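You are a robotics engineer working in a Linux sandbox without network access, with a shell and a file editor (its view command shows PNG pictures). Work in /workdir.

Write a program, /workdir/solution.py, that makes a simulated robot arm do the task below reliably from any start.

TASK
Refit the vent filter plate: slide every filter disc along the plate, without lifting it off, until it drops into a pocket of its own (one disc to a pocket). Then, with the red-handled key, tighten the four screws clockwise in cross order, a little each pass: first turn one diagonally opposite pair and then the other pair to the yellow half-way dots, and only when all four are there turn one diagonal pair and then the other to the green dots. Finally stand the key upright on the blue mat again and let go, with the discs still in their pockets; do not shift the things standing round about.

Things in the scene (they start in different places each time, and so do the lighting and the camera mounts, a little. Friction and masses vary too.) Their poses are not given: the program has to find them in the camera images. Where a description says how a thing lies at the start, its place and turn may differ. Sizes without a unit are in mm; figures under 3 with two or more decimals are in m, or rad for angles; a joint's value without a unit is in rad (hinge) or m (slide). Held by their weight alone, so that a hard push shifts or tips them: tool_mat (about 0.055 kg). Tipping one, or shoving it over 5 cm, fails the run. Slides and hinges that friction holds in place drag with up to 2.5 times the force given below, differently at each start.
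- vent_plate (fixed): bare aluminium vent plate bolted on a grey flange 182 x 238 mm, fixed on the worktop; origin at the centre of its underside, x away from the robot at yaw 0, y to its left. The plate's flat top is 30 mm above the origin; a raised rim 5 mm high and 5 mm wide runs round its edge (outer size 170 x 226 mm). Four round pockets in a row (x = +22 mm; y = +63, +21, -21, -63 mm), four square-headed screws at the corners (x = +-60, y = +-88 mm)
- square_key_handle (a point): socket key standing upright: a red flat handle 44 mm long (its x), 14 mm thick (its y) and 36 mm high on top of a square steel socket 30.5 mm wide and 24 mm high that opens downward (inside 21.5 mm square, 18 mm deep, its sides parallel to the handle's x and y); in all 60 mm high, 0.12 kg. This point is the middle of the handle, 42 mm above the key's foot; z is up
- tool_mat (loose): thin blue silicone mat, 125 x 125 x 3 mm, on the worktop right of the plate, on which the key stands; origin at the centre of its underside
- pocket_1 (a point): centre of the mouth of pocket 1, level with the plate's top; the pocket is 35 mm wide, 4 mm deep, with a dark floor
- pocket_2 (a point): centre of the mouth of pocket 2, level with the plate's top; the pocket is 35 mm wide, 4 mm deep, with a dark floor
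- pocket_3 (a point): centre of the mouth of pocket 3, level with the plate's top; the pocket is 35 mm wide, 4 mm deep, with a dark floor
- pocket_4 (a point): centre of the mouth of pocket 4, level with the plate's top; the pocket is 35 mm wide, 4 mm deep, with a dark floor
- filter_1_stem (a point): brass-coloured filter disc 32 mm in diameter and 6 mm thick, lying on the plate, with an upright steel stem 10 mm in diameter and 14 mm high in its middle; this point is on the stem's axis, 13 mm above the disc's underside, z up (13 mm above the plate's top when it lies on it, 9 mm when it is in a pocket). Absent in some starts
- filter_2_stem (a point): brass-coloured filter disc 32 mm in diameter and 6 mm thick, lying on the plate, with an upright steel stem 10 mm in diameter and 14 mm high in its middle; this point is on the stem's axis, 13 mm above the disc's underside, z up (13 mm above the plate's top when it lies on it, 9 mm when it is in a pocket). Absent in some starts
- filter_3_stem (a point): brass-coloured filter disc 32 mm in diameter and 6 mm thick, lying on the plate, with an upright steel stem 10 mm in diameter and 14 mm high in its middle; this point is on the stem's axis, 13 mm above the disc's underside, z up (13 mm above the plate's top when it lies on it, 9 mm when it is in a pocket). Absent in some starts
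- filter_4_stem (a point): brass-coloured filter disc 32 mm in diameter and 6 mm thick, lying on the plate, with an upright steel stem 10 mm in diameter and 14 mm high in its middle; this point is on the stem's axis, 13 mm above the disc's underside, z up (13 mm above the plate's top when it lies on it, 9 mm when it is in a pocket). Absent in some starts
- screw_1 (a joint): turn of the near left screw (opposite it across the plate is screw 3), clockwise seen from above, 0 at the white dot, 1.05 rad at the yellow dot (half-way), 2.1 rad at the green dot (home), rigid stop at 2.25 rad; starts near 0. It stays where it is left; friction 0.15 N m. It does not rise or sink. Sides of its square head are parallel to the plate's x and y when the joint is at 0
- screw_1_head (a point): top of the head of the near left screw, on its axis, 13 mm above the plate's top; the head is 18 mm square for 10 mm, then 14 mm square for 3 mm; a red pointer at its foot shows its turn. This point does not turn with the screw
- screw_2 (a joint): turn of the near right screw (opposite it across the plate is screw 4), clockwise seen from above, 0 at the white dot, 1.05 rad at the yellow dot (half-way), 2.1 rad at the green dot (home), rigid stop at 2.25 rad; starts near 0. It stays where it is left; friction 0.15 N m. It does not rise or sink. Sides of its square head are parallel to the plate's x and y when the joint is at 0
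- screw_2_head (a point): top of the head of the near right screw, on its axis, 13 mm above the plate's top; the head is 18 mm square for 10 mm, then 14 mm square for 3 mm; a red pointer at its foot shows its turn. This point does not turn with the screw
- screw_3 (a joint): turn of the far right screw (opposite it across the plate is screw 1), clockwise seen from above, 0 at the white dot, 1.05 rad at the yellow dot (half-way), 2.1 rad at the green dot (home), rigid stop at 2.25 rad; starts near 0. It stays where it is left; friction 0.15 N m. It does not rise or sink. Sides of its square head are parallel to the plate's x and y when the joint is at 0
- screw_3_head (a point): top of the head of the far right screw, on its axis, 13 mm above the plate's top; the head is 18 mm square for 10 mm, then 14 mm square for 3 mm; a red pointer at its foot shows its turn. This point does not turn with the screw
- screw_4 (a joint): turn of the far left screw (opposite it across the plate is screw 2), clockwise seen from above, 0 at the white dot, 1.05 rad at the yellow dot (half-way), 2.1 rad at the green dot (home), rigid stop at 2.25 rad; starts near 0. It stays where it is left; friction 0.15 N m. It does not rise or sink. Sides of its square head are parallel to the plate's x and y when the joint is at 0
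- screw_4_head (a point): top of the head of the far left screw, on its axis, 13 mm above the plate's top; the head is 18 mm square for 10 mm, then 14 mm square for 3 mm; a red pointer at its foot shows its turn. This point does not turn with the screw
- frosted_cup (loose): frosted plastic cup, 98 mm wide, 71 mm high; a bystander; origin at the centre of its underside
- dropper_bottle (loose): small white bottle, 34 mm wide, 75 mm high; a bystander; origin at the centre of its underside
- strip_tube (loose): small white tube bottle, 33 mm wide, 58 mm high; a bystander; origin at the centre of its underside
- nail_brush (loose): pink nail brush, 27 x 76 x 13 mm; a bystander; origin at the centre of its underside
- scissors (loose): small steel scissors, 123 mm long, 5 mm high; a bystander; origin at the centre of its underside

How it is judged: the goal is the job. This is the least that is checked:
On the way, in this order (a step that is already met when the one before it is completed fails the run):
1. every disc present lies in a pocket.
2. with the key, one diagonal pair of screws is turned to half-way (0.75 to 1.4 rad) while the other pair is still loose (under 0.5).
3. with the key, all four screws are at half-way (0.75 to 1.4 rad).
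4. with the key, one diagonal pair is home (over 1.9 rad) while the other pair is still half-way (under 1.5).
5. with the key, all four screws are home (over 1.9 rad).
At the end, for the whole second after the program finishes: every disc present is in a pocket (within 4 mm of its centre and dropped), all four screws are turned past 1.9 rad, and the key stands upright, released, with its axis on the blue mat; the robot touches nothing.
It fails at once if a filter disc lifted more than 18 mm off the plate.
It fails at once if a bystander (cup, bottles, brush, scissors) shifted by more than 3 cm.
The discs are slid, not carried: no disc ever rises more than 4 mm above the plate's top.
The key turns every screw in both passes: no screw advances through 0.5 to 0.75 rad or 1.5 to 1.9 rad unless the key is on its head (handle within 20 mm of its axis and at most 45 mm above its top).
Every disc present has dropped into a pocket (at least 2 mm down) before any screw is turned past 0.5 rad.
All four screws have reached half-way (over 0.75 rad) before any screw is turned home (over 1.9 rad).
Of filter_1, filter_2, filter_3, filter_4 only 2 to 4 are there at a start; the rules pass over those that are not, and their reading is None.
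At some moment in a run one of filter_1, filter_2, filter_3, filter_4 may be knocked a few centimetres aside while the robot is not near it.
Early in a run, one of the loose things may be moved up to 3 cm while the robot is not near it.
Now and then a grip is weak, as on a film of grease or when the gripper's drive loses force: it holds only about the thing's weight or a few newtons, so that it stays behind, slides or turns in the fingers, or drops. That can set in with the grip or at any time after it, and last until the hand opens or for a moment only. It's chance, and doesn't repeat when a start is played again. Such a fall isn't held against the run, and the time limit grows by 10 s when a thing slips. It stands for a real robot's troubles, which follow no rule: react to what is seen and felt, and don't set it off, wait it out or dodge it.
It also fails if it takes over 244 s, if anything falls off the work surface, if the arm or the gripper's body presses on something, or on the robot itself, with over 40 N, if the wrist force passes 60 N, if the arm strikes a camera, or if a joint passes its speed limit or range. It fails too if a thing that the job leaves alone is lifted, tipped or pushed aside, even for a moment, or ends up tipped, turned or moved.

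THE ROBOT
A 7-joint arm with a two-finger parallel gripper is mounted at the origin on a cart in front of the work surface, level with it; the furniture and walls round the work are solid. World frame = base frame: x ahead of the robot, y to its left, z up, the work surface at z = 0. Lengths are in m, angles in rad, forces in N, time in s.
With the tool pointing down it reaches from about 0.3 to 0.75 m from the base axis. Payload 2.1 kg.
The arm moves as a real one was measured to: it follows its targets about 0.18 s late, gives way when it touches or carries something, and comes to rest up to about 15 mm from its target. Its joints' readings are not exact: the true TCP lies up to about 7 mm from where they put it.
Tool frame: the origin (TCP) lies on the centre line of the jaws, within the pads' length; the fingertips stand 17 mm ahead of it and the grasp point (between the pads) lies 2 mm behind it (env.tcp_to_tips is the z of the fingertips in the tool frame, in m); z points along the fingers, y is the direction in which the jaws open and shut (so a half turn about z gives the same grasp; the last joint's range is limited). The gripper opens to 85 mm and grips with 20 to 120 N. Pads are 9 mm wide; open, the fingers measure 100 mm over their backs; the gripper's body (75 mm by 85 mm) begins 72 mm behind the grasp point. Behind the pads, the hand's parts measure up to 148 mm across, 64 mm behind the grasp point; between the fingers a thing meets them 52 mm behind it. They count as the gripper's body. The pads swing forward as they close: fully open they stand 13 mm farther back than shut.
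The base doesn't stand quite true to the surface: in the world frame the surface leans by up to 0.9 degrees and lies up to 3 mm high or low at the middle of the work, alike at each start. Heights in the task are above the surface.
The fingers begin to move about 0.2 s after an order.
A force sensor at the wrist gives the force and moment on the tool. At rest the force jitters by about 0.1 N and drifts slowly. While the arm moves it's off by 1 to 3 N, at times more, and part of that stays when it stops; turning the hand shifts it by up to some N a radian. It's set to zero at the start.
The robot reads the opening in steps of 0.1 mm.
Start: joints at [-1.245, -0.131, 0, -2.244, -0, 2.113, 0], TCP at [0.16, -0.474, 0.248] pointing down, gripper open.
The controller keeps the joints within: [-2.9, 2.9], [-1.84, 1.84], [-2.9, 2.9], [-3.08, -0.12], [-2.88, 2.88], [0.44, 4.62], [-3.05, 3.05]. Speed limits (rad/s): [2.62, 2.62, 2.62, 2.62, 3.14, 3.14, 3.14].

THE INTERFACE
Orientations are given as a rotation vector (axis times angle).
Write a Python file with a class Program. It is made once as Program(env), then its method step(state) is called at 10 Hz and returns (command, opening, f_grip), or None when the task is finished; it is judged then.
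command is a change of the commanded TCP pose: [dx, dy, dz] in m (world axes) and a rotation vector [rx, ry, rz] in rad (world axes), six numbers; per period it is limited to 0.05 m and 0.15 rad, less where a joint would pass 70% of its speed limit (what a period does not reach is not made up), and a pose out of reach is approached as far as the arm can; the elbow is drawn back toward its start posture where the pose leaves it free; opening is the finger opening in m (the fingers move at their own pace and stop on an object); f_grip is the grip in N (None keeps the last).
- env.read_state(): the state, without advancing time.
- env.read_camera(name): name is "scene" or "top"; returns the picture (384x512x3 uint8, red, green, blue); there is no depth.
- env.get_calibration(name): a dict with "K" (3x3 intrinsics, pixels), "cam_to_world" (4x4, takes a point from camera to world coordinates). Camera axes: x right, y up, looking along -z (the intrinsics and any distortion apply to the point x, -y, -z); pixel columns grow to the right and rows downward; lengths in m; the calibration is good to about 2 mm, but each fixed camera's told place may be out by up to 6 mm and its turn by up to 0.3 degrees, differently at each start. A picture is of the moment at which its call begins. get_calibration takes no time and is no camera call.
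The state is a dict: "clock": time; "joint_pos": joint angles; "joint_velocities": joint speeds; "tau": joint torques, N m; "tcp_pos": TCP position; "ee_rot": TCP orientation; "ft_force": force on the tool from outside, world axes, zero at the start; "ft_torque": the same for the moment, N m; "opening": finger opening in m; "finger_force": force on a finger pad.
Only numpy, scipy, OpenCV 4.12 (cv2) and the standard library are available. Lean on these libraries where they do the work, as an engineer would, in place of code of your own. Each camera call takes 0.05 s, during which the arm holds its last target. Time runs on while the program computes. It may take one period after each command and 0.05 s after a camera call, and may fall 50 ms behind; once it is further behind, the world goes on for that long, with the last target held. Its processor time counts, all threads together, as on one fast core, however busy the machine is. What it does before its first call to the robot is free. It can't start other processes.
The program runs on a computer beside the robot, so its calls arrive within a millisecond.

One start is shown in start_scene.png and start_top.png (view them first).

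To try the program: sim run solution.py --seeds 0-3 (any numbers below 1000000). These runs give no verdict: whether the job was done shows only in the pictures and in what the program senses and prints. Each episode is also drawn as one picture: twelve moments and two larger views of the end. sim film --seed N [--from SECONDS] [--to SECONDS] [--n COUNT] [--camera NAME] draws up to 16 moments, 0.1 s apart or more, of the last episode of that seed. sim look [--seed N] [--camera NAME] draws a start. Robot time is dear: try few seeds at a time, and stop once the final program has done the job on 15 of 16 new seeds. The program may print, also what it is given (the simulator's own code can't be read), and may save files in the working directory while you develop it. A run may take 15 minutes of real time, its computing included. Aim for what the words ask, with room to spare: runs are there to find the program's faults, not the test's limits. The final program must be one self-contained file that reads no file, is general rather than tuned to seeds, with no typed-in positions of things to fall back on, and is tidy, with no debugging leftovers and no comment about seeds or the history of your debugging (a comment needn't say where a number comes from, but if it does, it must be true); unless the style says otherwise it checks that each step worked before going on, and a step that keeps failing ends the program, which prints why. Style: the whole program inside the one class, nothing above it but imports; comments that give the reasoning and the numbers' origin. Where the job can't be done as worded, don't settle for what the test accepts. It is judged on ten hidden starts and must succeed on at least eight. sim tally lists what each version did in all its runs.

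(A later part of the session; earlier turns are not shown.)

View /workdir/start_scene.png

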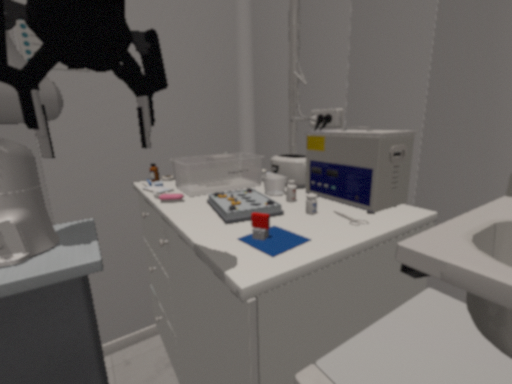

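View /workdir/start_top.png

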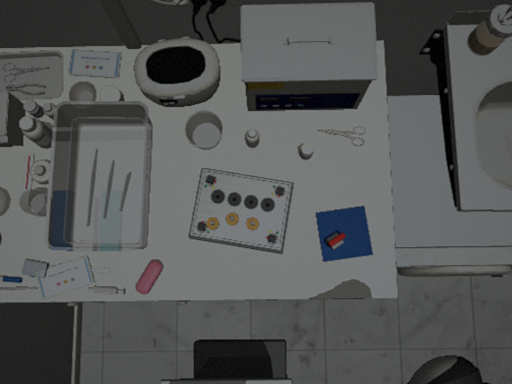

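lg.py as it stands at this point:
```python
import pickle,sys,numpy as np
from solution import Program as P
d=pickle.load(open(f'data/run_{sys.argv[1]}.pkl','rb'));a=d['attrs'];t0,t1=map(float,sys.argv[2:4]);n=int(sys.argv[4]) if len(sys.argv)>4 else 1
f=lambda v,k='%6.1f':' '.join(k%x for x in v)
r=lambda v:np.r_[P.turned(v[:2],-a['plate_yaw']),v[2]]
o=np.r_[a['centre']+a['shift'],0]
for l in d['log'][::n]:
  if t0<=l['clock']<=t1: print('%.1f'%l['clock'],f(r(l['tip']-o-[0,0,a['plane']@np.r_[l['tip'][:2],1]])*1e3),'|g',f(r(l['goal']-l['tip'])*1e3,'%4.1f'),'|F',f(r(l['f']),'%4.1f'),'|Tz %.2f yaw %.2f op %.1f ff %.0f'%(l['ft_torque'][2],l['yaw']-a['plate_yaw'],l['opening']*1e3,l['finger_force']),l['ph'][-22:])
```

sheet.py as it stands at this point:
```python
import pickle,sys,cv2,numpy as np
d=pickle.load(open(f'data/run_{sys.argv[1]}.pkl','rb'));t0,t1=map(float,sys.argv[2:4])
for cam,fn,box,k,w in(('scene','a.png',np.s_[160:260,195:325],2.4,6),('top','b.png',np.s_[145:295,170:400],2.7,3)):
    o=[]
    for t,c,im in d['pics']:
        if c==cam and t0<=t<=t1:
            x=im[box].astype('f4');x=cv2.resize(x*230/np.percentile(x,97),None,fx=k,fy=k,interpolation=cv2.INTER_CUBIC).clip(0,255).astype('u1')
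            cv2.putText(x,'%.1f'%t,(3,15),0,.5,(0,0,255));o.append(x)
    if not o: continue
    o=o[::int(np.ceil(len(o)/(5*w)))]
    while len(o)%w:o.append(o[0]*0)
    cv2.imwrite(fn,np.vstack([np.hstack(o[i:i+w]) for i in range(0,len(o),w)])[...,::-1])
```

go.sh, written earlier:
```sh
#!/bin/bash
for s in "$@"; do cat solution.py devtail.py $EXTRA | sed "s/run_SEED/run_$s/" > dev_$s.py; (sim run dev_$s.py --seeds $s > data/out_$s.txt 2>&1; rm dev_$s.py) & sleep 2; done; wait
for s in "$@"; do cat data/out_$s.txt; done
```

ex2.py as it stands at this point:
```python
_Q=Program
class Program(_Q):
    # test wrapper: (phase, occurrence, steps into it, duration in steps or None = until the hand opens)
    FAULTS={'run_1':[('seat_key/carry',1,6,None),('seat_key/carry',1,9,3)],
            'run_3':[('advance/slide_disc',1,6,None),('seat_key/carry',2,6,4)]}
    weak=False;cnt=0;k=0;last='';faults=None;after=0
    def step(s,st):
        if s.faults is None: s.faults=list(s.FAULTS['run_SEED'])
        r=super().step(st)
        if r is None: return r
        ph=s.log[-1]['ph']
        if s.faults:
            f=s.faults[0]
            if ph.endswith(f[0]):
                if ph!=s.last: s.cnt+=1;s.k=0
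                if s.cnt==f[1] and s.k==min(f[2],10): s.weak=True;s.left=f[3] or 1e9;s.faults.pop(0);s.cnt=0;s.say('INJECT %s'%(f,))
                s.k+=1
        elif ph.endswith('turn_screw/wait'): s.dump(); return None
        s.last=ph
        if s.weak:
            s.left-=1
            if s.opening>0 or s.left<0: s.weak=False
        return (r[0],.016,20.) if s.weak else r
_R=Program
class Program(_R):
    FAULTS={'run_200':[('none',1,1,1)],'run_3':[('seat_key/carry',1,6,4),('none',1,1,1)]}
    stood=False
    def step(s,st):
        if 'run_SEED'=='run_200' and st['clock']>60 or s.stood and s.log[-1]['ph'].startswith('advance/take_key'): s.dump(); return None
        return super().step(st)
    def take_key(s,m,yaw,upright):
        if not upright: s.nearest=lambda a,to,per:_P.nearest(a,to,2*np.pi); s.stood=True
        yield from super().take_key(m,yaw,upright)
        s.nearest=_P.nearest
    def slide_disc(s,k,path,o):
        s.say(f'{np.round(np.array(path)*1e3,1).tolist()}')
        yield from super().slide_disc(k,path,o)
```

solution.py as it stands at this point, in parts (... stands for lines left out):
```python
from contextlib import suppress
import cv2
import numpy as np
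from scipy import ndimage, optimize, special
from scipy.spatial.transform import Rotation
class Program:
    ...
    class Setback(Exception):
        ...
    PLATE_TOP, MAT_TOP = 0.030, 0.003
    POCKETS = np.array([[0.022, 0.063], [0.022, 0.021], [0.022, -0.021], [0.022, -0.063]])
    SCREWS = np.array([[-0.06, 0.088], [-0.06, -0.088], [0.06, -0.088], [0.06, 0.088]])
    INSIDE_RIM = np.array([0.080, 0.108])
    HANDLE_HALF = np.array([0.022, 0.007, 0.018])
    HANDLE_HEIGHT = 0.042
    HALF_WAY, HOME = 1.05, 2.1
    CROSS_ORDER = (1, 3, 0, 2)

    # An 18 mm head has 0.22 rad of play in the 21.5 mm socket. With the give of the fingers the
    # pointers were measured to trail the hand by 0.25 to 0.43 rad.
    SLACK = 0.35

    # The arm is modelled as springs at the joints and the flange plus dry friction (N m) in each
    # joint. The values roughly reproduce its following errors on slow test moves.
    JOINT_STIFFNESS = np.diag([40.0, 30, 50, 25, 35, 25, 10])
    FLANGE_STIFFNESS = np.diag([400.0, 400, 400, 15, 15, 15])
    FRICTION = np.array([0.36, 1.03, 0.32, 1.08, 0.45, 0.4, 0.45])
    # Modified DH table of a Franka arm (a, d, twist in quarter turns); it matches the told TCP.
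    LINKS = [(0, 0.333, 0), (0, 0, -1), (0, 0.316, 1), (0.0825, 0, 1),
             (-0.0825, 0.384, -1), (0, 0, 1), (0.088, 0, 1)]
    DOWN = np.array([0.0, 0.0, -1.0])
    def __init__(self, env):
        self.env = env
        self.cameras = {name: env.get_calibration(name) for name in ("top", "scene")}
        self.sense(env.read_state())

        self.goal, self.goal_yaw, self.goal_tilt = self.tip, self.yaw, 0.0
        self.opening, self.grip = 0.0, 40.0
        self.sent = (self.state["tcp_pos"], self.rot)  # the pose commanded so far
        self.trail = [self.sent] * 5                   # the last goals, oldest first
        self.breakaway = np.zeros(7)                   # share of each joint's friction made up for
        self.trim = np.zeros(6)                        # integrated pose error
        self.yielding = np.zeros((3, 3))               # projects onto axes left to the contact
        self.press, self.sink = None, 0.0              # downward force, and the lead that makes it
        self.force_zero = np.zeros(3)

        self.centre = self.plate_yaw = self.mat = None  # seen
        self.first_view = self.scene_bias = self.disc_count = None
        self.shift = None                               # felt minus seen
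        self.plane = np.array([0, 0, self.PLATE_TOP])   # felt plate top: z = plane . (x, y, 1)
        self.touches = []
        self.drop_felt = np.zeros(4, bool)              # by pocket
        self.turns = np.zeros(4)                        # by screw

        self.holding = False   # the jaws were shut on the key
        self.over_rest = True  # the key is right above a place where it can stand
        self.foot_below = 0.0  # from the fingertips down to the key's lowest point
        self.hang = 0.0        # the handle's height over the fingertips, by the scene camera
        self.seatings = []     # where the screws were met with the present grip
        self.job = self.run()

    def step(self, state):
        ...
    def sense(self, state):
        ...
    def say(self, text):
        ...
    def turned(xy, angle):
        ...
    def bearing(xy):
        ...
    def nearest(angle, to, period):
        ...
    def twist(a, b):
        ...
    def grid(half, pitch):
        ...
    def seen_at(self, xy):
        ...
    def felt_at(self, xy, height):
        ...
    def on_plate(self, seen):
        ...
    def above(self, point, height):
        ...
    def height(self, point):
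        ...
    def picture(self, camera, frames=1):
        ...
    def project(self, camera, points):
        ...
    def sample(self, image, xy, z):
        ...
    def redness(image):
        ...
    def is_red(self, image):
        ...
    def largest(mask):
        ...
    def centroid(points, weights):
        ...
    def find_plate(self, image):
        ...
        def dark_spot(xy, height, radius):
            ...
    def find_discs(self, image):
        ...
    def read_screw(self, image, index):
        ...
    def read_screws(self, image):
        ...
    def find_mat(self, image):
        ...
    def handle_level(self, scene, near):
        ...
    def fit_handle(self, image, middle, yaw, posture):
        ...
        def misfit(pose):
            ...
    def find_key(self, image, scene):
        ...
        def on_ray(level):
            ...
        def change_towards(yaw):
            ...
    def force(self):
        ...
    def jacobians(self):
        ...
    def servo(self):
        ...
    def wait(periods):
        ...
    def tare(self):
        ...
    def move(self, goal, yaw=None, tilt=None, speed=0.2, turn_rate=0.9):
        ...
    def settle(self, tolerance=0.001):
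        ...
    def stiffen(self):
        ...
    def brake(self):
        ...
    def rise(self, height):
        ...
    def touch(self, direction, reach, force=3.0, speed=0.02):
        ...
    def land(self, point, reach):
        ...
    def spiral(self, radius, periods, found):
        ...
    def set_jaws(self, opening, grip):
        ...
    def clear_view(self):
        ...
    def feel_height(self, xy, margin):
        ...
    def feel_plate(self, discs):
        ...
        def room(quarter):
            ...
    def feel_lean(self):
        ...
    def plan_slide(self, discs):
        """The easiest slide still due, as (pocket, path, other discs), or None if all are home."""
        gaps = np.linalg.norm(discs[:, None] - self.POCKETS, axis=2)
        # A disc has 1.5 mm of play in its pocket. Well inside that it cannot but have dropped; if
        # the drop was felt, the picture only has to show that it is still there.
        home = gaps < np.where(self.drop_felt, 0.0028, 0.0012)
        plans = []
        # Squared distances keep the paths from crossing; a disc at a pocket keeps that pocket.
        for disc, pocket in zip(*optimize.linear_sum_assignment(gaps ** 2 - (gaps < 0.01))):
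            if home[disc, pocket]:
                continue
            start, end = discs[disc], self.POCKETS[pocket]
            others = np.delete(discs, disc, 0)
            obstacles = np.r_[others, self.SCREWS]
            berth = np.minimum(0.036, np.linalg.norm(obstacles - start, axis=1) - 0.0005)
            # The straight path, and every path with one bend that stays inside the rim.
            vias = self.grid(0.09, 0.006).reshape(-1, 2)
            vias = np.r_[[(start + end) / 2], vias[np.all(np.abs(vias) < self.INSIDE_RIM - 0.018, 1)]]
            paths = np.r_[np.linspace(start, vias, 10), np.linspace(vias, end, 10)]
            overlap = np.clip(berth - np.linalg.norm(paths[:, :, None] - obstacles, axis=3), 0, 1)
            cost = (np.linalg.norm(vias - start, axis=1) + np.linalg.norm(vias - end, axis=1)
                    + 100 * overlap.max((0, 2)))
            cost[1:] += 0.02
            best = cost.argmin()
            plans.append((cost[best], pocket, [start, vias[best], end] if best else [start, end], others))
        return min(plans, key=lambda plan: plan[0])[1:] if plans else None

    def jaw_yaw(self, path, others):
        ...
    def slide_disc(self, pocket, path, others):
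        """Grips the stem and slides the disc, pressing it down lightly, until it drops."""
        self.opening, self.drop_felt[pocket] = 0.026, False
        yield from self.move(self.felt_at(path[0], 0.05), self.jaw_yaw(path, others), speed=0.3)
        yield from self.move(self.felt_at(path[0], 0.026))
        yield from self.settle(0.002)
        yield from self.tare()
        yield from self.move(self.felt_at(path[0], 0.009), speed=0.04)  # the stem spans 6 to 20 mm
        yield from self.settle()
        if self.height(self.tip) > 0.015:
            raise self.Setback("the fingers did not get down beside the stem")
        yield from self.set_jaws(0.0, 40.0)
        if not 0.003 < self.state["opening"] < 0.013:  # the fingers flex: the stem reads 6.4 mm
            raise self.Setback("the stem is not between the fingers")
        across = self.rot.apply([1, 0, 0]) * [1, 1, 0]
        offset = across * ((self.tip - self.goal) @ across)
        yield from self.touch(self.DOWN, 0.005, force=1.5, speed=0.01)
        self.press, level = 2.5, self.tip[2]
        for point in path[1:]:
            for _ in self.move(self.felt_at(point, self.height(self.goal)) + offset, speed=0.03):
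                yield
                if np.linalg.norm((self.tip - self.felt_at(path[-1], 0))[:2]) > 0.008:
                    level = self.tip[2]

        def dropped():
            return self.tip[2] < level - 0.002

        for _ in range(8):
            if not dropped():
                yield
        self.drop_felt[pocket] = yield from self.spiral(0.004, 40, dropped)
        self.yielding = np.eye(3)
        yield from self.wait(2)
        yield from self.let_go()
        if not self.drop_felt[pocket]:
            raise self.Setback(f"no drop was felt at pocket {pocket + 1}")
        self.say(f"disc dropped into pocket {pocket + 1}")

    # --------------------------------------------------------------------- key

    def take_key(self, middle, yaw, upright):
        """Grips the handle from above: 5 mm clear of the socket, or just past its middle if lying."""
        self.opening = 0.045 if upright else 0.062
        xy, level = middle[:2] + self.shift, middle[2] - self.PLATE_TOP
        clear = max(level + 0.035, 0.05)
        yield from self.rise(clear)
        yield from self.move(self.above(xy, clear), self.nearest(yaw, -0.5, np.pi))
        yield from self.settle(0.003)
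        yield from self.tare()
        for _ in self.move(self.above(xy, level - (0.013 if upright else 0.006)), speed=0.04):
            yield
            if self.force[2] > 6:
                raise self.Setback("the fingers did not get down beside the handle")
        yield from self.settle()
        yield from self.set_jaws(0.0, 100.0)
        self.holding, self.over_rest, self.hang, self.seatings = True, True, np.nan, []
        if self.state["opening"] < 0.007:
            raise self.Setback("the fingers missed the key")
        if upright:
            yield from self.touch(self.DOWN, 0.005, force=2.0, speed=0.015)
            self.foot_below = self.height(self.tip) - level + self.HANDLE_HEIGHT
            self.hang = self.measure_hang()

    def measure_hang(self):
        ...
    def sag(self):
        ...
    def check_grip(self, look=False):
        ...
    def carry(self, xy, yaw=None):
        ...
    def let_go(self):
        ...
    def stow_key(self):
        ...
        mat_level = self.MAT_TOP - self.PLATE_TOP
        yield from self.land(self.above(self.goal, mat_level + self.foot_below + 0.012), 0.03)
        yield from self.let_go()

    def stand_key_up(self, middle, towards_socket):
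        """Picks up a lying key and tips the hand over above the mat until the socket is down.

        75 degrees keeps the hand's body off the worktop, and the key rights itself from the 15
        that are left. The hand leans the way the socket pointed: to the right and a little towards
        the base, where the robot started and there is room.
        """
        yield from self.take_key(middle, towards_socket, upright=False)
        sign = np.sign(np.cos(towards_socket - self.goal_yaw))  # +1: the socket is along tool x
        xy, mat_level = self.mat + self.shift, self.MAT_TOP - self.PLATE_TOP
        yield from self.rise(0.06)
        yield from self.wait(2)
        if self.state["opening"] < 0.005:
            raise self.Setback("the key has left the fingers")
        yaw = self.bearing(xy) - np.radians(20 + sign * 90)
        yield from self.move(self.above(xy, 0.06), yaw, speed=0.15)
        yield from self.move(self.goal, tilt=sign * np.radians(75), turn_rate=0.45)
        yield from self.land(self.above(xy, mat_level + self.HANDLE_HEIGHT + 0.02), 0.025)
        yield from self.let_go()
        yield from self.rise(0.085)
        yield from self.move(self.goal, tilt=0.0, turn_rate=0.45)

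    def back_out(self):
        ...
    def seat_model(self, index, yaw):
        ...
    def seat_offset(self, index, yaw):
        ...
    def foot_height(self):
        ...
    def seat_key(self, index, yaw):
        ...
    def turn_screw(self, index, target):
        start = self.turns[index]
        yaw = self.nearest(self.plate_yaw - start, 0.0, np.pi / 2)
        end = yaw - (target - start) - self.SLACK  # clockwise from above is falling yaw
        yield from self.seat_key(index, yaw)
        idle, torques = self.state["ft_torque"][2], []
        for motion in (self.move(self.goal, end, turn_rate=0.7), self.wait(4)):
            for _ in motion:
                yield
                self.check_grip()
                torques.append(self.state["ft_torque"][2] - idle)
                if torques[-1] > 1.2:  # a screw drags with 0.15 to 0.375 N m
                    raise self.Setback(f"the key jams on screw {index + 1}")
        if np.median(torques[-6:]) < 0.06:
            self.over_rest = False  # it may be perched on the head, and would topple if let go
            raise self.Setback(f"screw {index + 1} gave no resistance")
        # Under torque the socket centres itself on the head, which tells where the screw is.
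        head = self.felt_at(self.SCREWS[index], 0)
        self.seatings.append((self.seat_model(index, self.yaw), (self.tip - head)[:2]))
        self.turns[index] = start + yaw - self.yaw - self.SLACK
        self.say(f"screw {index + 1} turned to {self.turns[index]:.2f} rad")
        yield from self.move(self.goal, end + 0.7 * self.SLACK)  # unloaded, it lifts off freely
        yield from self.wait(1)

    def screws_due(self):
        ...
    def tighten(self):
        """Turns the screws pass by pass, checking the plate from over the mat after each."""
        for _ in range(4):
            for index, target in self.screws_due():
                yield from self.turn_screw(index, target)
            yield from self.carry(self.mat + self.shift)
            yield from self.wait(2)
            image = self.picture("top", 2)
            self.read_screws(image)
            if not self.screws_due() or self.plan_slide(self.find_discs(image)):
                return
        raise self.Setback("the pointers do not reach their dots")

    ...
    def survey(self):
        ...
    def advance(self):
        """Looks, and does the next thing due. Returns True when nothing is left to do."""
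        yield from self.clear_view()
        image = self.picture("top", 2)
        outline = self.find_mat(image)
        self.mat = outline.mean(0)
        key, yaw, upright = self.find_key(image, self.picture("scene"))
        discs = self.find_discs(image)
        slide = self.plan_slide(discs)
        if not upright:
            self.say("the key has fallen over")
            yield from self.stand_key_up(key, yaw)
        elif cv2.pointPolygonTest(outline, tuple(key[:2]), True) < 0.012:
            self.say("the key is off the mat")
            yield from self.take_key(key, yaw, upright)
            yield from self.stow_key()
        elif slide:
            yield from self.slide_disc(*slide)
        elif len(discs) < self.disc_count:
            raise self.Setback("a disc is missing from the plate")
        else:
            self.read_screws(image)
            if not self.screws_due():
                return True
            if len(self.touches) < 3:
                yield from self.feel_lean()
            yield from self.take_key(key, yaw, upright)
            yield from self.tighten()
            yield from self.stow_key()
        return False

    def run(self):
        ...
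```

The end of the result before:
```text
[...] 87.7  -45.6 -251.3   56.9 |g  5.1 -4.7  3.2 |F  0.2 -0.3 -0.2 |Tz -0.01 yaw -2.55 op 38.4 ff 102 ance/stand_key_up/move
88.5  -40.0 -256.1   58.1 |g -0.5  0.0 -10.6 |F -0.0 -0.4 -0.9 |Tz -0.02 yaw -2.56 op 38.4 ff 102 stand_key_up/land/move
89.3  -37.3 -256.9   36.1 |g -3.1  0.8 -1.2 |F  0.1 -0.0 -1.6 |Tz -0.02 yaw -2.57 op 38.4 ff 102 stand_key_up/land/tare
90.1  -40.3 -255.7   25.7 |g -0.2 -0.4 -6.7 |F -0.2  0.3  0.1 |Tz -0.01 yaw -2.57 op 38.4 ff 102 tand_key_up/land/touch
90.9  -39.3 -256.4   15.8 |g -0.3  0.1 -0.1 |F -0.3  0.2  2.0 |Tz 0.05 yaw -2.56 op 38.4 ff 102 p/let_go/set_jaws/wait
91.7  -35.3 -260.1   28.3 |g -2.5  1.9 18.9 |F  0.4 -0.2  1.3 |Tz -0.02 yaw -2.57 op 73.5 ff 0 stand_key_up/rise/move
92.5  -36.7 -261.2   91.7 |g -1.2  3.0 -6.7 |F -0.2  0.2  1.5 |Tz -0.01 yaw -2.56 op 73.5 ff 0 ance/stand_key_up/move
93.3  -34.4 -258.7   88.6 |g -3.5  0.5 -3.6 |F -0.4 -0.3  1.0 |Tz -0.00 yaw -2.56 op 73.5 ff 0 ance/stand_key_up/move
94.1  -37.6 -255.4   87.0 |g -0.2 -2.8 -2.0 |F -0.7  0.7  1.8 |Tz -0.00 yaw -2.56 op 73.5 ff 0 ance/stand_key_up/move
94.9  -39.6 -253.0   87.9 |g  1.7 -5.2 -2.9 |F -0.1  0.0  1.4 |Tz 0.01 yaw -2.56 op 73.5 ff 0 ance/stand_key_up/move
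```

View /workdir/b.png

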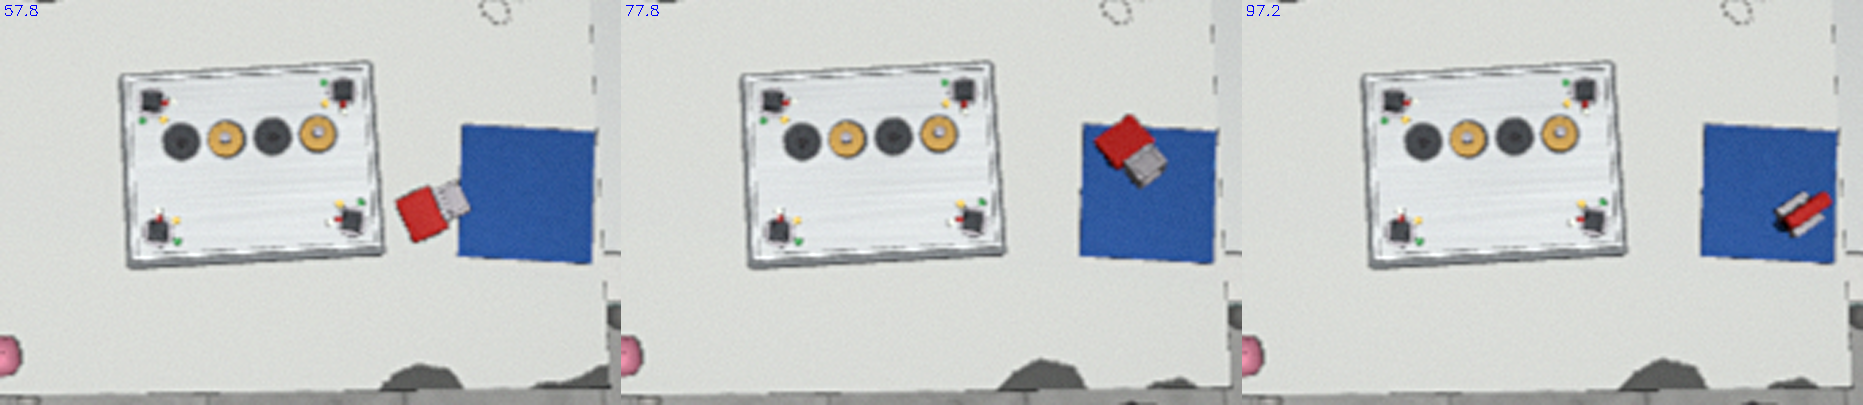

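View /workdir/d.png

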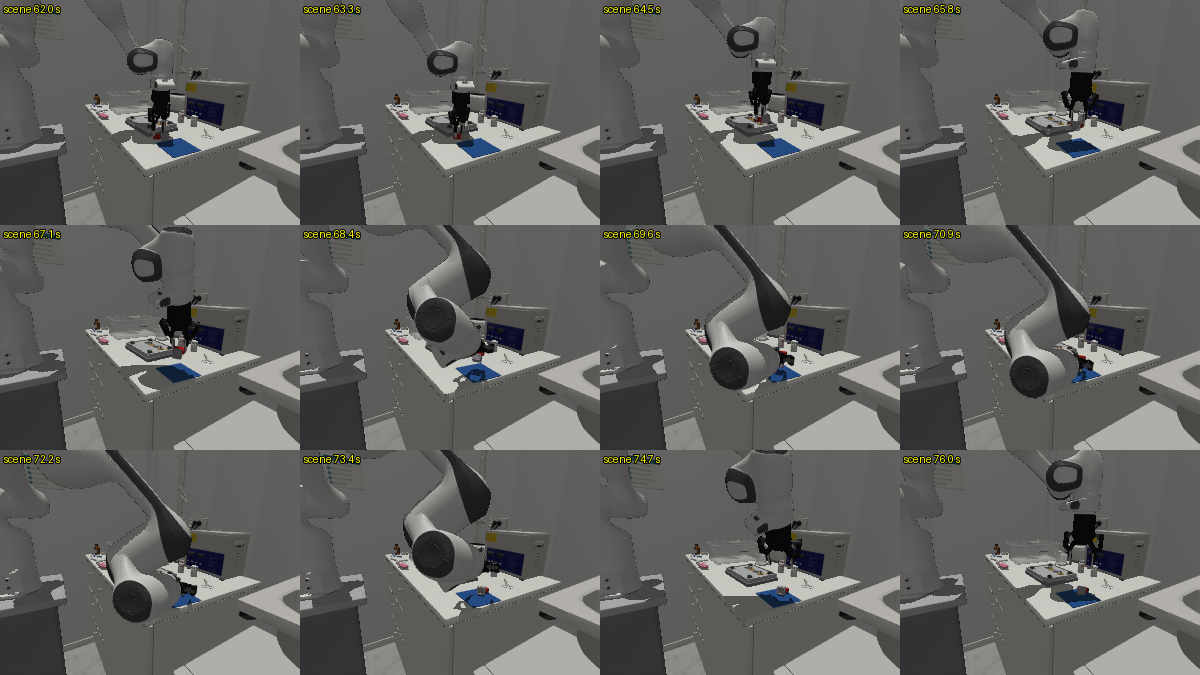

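```bash
cd /workdir; cat > ed4.py <<'E'
s=open('solution.py').read()
def rep(a,b):
    global s
    assert s.count(a)==1,(a,s.count(a)); s=s.replace(a,b)
# stand-up
rep('''        yield from self.rise(clear)
        yield from self.move(self.above(xy, clear), self.nearest(yaw, -0.5, np.pi))
''','''        hand_yaw = self.nearest(yaw, -0.5, np.pi)
        # A lying key's handle droops by about 15 degrees; the hand leans to meet it squarely.
        tilt = 0.0 if upright else -np.radians(18) * np.cos(hand_yaw - yaw)
        yield from self.rise(clear)
        yield from self.move(self.above(xy, clear), hand_yaw, tilt)
''')
rep("rights itself from the 15\n        that are left.","rights itself from the\n        dozen that are left.")
# slack
rep('''    # An 18 mm head has 0.22 rad of play in the 21.5 mm socket. With the give of the fingers the
    # pointers were measured to trail the hand by 0.25 to 0.43 rad.
    SLACK = 0.35
''','''    # A screw trails the hand by the play of its 18 mm head in the 21.5 mm socket (rad), and by
    # the give of the grip (rad per N m, estimated from the pointers).
    PLAY, GIVE = 0.22, 0.4
''')
rep('''        self.turns = np.zeros(4)                        # by screw
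''','''        self.proud = np.zeros(4, bool)                  # by pocket: its disc was felt to be high
        self.turns = np.zeros(4)                        # by screw
        self.drags = np.full(4, 0.26)                   # by screw, N m; mid-range until felt
''')
rep("        start = self.turns[index]\n","        start, slack = self.turns[index], self.PLAY + self.GIVE * self.drags[index]\n")
rep("(target - start) - self.SLACK","(target - start) - slack")
rep("        if np.median(torques[-6:]) < 0.06:","        drag = np.median(torques[-6:])\n        if drag < 0.06:")
rep("        self.turns[index] = start + yaw - self.yaw - self.SLACK\n","        self.drags[index] = np.clip(drag, 0.15, 0.375)\n        self.turns[index] = start + yaw - self.yaw - self.PLAY - self.GIVE * self.drags[index]\n")
rep("end + 0.7 * self.SLACK","end + 0.75 * slack")
rep('''        for _ in range(4):
            for index, target in self.screws_due():
                yield from self.turn_screw(index, target)
''','''        tried = []
        for _ in range(5):
            for index, target in self.screws_due():
                # A screw whose pointer fell short needs the hand to go a little farther.
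                yield from self.turn_screw(index, target + 0.08 * tried.count((index, target)))
                tried.append((index, target))
''')
# discs
rep('''        # A disc has 1.5 mm of play in its pocket. Well inside that it cannot but have dropped; if
        # the drop was felt, the picture only has to show that it is still there.
        home = gaps < np.where(self.drop_felt, 0.0028, 0.0012)
''','''        home = (gaps < self.AT_POCKET) & ~self.proud
''')
rep("    CROSS_ORDER = (1, 3, 0, 2)\n","    CROSS_ORDER = (1, 3, 0, 2)\n\n    # A disc has 1.5 mm of play in its pocket, and the picture may add about as much.\n    AT_POCKET = 0.0032\n")
rep("        self.opening, self.drop_felt[pocket] = 0.026, False\n","        self.opening, self.drop_felt[pocket], self.proud[pocket] = 0.026, False, False\n")
rep('''        self.say(f"disc dropped into pocket {pocket + 1}")
''','''        self.say(f"disc dropped into pocket {pocket + 1}")

    def confirm_drops(self, discs):
        """Touches the stem of each disc that is at a pocket but was not felt to drop.

        It may have dropped within a weak grip. Its top is 16 mm up if so, and 18 to 20 mm if the
        disc rests on the pocket's edge.
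        """
        filled = np.linalg.norm(discs[:, None] - self.POCKETS, axis=2).min(0) < self.AT_POCKET
        for pocket in np.flatnonzero(filled & ~self.drop_felt):
            self.opening = 0.0
            yield from self.rise(0.05)
            yield from self.move(self.felt_at(self.POCKETS[pocket], 0.05))
            yield from self.land(self.felt_at(self.POCKETS[pocket], 0.027), 0.015)
            self.proud[pocket] = self.height(self.tip) > 0.0173
            if self.proud[pocket]:
                raise self.Setback(f"the disc at pocket {pocket + 1} is not down")
            self.drop_felt[pocket] = True
            self.say(f"the disc at pocket {pocket + 1} is down")
''')
rep('''                yield from self.feel_lean()
''','''                yield from self.feel_lean()
            yield from self.confirm_drops(discs)
            if not self.screws_due():
                yield from self.rise(0.085)
                return True
''')
rep('''            if not self.screws_due():
                return True
''','')
open('solution.py','w').write(s)
s=open('ex2.py').read()
s=s.replace("'run_200':[('none',1,1,1)]","'run_200':[('slide_disc/slide_disc',1,6,None),('seat_key/carry',2,7,4),('none',1,1,1)]").replace("'run_SEED'=='run_200' and st['clock']>60 or ","")
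s+='''    def confirm_drops(s,d):
        if not s.stood: s.drop_felt[:]=False
        yield from super().confirm_drops(d)
    def say(s,t): super().say(t+(' %.1f'%(s.height(s.tip)*1e3) if 'disc at' in t else ''))
'''
open('ex2.py','w').write(s)
E
python3 ed4.py; EXTRA=ex2.py ./go.sh 200 3; awk 'length>104' solution.py; sed -n '/def stand_key_up/,/# ----.* screws/p' solution.py
```

```text
seed 200: ran (142.7 s)
  peaks (forces smoothed over 0.04 s; joint_speed as a share of its limit): {'wrist_N': 26.96, 'joint_speed': 0.6}
  printed:
      10.8 s  plate felt [5.9 2.4] mm from where it is seen
      14.1 s  [[-17.4, -29.8], [22.0, -21.0]]
      19.7 s  INJECT ('slide_disc/slide_disc', 1, 6, None)
      27.2 s  setback: no drop was felt at pocket 3
      30.8 s  [[16.9, -22.2], [22.0, -21.0]]
      37.4 s  disc dropped into pocket 3
      40.6 s  [[-42.0, 59.7], [22.0, 63.0]]
      49.2 s  disc dropped into pocket 1
      52.6 s  pointers: 0.18, 0.16, 0.06, 0.16
      64.0 s  the disc at pocket 1 is down 16.0
      67.8 s  the disc at pocket 3 is down 15.9
      82.5 s  setback: the key has turned in the fingers
      86.8 s  the key is off the mat
     100.0 s  pointers: 0.19, 0.24, 0.06, 0.16
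     104.3 s  the disc at pocket 1 is down 16.0
     108.0 s  the disc at pocket 3 is down 15.9
     115.3 s  INJECT ('seat_key/carry', 2, 7, 4)
     115.7 s  setback: the key has turned in the fingers
     119.2 s  the key has fallen over
     141.2 s  pointers: 0.19, 0.24, 0.06, 0.16
seed 200 drawn, picture: /workdir/pics/film_50_200.png
1 run
seed 3: ran (85.18 s, 0.12 s of it while the program computed)
  peaks (forces smoothed over 0.04 s; joint_speed as a share of its limit): {'wrist_N': 8.47, 'joint_speed': 0.6}
  printed:
      10.9 s  plate felt [1.9 1.9] mm from where it is seen
      14.3 s  [[-30.7, -61.3], [22.0, -63.0]]
      22.4 s  disc dropped into pocket 4
      25.7 s  [[-33.2, 6.9], [22.0, 21.0]]
      33.7 s  disc dropped into pocket 2
      37.1 s  pointers: 0.13, 0.14, 0.02, 0.13
      48.5 s  the disc at pocket 2 is down 15.9
      52.1 s  the disc at pocket 4 is down 16.0
      59.2 s  INJECT ('seat_key/carry', 1, 6, 4)
      59.5 s  setback: the key has turned in the fingers
      63.1 s  the key has fallen over
      83.6 s  pointers: 0.13, 0.14, 0.02, 0.13
seed 3 drawn, picture: /workdir/pics/film_51_3.png
1 run
            plans.append((cost[best], pocket, [start, vias[best], end] if best else [start, end], others))
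        dozen that are left. The hand leans the way the socket pointed: to the right and a little towards
    def stand_key_up(self, middle, towards_socket):
        """Picks up a lying key and tips the hand over above the mat until the socket is down.

        75 degrees keeps the hand's body off the worktop, and the key rights itself from the
        dozen that are left. The hand leans the way the socket pointed: to the right and a little towards
        the base, where the robot started and there is room.
        """
        yield from self.take_key(middle, towards_socket, upright=False)
        sign = np.sign(np.cos(towards_socket - self.goal_yaw))  # +1: the socket is along tool x
        xy, mat_level = self.mat + self.shift, self.MAT_TOP - self.PLATE_TOP
        yield from self.rise(0.06)
        yield from self.wait(2)
        if self.state["opening"] < 0.005:
            raise self.Setback("the key has left the fingers")
        yaw = self.bearing(xy) - np.radians(20 + sign * 90)
        yield from self.move(self.above(xy, 0.06), yaw, speed=0.15)
        yield from self.move(self.goal, tilt=sign * np.radians(75), turn_rate=0.45)
        yield from self.land(self.above(xy, mat_level + self.HANDLE_HEIGHT + 0.02), 0.025)
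        yield from self.let_go()
        yield from self.rise(0.085)
        yield from self.move(self.goal, tilt=0.0, turn_rate=0.45)

    def back_out(self):
        """Frees the hand after a setback, leaving the key where it is least likely to fall over."""
        self.brake()
        self.goal_yaw = self.nearest(self.yaw, self.goal_yaw, 2 * np.pi)
        yield from self.wait(3)
        self.stiffen()
        sag = self.sag() if self.holding and self.state["opening"] > 0.005 else np.inf
        # The pads start out covering 31 mm of the handle; 10 mm are enough to reach the mat.
        if sag < 0.021 and not self.over_rest:
            self.foot_below, self.hang = self.foot_below + max(sag, 0), self.hang - sag
            with suppress(self.Setback):
                yield from self.stow_key()
        if self.holding and self.state["opening"] > 0.005 and not sag > 0.035:
            with suppress(self.Setback):
                yield from self.tare()
                yield from self.touch(self.DOWN, 0.06, force=2.5, speed=0.03)
        yield from self.let_go()

    # ------------------------------------------------------------------ screws
```

```bash
cd /workdir; python3 lg.py 200 79 84 2; python3 - <<'E'
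import pickle,numpy as np
for l in pickle.load(open('/workdir/data/run_200.pkl','rb'))['log']:
    if np.linalg.norm(l['f'])>9 or abs(l['joint_velocities']).max()>1.6: print(l['clock'],l['f'].round(1),l['opening'],l['joint_velocities'].round(1),l['ph'])
E
python3 sheet.py 200 80 145
```

View /workdir/b.png

```text
79.1  -59.7  -88.4   41.5 |g -0.3  0.4 -6.3 |F  0.1 -0.1 -0.1 |Tz -0.01 yaw -0.16 op 13.3 ff 20 n_screw/seat_key/touch
79.3  -59.8  -88.3   37.1 |g -0.2  0.3 -5.9 |F  0.0  0.1  0.1 |Tz -0.02 yaw -0.16 op 13.3 ff 20 n_screw/seat_key/touch
79.5  -59.9  -88.1   33.1 |g -0.1  0.1 -5.9 |F -0.0  0.5 -0.0 |Tz -0.01 yaw -0.16 op 13.3 ff 20 n_screw/seat_key/touch
79.7  -59.9  -87.9   29.0 |g -0.1 -0.1 -5.8 |F -0.0  0.3 -0.2 |Tz -0.01 yaw -0.16 op 13.3 ff 20 n_screw/seat_key/touch
79.9  -59.4  -87.9   27.7 |g -0.2  0.0  1.5 |F -0.7  0.3  2.5 |Tz -0.00 yaw -0.16 op 13.3 ff 21 en/turn_screw/seat_key
80.1  -59.6  -87.9   27.9 |g -0.1  0.0  2.6 |F  0.0 -0.0  0.2 |Tz -0.01 yaw -0.16 op 13.3 ff 21 en/turn_screw/seat_key
80.3  -59.7  -87.9   28.9 |g  0.1  0.0  3.1 |F -0.1  0.3  0.0 |Tz -0.01 yaw -0.16 op 13.3 ff 21 en/turn_screw/seat_key
80.5  -59.6  -88.0   30.4 |g -0.1  0.1  2.9 |F  0.0  0.2 -0.0 |Tz -0.00 yaw -0.16 op 13.3 ff 21 en/turn_screw/seat_key
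80.7  -59.6  -88.0   31.9 |g -0.1  0.1  2.9 |F  0.0  0.2  0.0 |Tz 0.01 yaw -0.16 op 13.3 ff 21 en/turn_screw/seat_key
80.9  -59.6  -88.1   33.3 |g  0.0  0.0  0.0 |F  0.2  0.0 -0.2 |Tz 0.00 yaw -0.16 op 13.3 ff 21 nce/tighten/turn_screw
81.2  -59.6  -88.5   33.9 |g  0.1  0.4 -0.6 |F  0.2  0.2 -0.1 |Tz -0.01 yaw -0.17 op 13.3 ff 21 nce/tighten/turn_screw
81.5  -59.7  -88.5   33.9 |g  0.1  0.4 -0.6 |F  0.3  0.0 -0.7 |Tz 0.01 yaw -0.23 op 13.3 ff 21 nce/tighten/turn_screw
81.8  -59.7  -88.5   33.8 |g  0.2  0.5 -0.6 |F -0.2  0.2  0.6 |Tz -0.00 yaw -0.35 op 13.3 ff 21 nce/tighten/turn_screw
82.0  -59.8  -88.8   33.8 |g  0.3  0.8 -0.5 |F  0.1  0.1  1.3 |Tz 0.15 yaw -0.52 op 13.3 ff 23 nce/tighten/turn_screw
82.3  -59.9  -88.9   33.8 |g  0.3  0.8 -0.5 |F  0.6  0.3  1.8 |Tz 0.23 yaw -0.68 op 14.3 ff 22 nce/tighten/turn_screw
82.5  -59.8  -88.8   33.8 |g -0.0 -0.0 -0.0 |F -0.1 -0.6  0.6 |Tz 0.27 yaw -0.86 op 15.9 ff 21 back_out/wait
82.8  -59.8  -88.7   33.8 |g  0.0  0.0  0.0 |F -0.3 -0.6  1.1 |Tz 0.19 yaw -0.84 op 15.9 ff 16 back_out/tare
83.0  -59.8  -88.8   33.8 |g  0.0  0.0 -3.0 |F -0.1 -0.0  0.0 |Tz 0.23 yaw -0.81 op 15.3 ff 21 back_out/touch
83.2  -59.7  -88.8   33.8 |g -0.1  0.1 -9.0 |F -0.8  0.4  0.8 |Tz 0.23 yaw -0.79 op 15.0 ff 21 back_out/touch
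83.4  -59.1  -89.1   32.4 |g -0.7  0.4 -13.6 |F -0.7 -0.3  2.2 |Tz 0.24 yaw -0.79 op 15.0 ff 22 back_out/touch
83.6  -58.8  -89.3   30.6 |g -0.2  0.1  0.3 |F -1.6  1.0  4.5 |Tz 0.30 yaw -0.79 op 12.1 ff 92 t/let_go/set_jaws/wait
83.8  -59.1  -89.2   30.8 |g  0.1 -0.0  0.1 |F  0.2  1.0 -0.7 |Tz -0.01 yaw -0.79 op 25.5 ff 0 ck_out/let_go/set_jaws
84.0  -58.5  -89.4   31.9 |g -0.4  0.2 -1.0 |F  0.5  1.0 -1.1 |Tz -0.01 yaw -0.79 op 47.1 ff 0 ck_out/let_go/set_jaws
64.05 [-3.2  0.2 10.4] 0.0 [ 0. -0. -0. -0. -0.  0.  0.] advance/confirm_drops/confirm_drops/rise/move
67.75 [-3.   1.  12.6] 0.0 [-0.  0.  0.  0.  0.  0.  0.] advance/take_key/take_key/rise/move
104.35 [-3.1  0.4 11.4] 0.0 [ 0.  0. -0.  0.  0.  0. -0.] advance/confirm_drops/confirm_drops/rise/move
108.05 [-3.   1.  13.6] -0.0 [ 0.  0. -0.  0.  0.  0. -0.] advance/take_key/take_key/rise/move
124.25 [-4.7  7.5 16.5] 0.034121 [-0.  -0.2  0.1 -0.1 -0.   0.1 -0. ] advance/stand_key_up/take_key/take_key/set_jaws
124.35 [-4.6  0.7 18.7] 0.019816999999999998 [-0.  -0.2 -0.   0.   0.   0.2  0. ] advance/stand_key_up/take_key/take_key/set_jaws
124.45 [-0.9  0.4  9.4] 0.010131999999999999 [-0.1  0.  -0.   0.  -0.  -0.   0. ] advance/stand_key_up/take_key/take_key/set_jaws
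124.55 [-1.6  1.5 11.5] 0.010131999999999999 [ 0.  0.  0. -0. -0.  0.  0.] advance/stand_key_up/rise/move
124.65 [-1.6  0.9 13.7] 0.010131999999999999 [-0.  -0.   0.  -0.  -0.1 -0.   0.1] advance/stand_key_up/rise/move
124.75 [-2.  -0.7  9.8] 0.010131999999999999 [-0.  -0.   0.  -0.  -0.2 -0.1  0.2] advance/stand_key_up/rise/move
126.45 [-0.3 -0.5 -1.1] 0.009982999999999999 [-0.1  0.1  0.1 -0.  -1.   0.2  1.6] advance/stand_key_up/move
126.55 [ 0.  -0.1 -1.5] 0.009982999999999999 [-0.2  0.1  0.1  0.1 -1.3  0.1  1.8] advance/stand_key_up/move
126.65 [-0.   0.1 -0.9] 0.009982999999999999 [-0.2  0.1  0.   0.1 -1.4  0.   1.9] advance/stand_key_up/move
126.75 [-0.1  0.1 -1.8] 0.009982999999999999 [-0.1  0.1  0.   0.2 -1.4 -0.   1.9] advance/stand_key_up/move
126.85 [ 0.2 -0.9 -1.8] 0.009982999999999999 [-0.1  0.1 -0.   0.2 -1.2 -0.2  1.9] advance/stand_key_up/move
126.95 [-0.6  0.1 -1.2] 0.009982999999999999 [ 0.   0.2 -0.   0.3 -1.  -0.4  1.9] advance/stand_key_up/move
127.05 [ 0.7 -0.3 -0.6] 0.009982999999999999 [ 0.1  0.2 -0.   0.4 -0.8 -0.5  1.8] advance/stand_key_up/move
127.15 [-1.  -0.9 -0.5] 0.009982999999999999 [ 0.2  0.2 -0.1  0.4 -0.5 -0.5  1.8] advance/stand_key_up/move
127.25 [-0.3  0.1 -0.4] 0.009982999999999999 [ 0.2  0.2 -0.1  0.5 -0.3 -0.6  1.8] advance/stand_key_up/move
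127.35 [-1.5  0.2 -1.7] 0.009982999999999999 [ 0.2  0.3 -0.1  0.5 -0.1 -0.6  1.8] advance/stand_key_up/move
```

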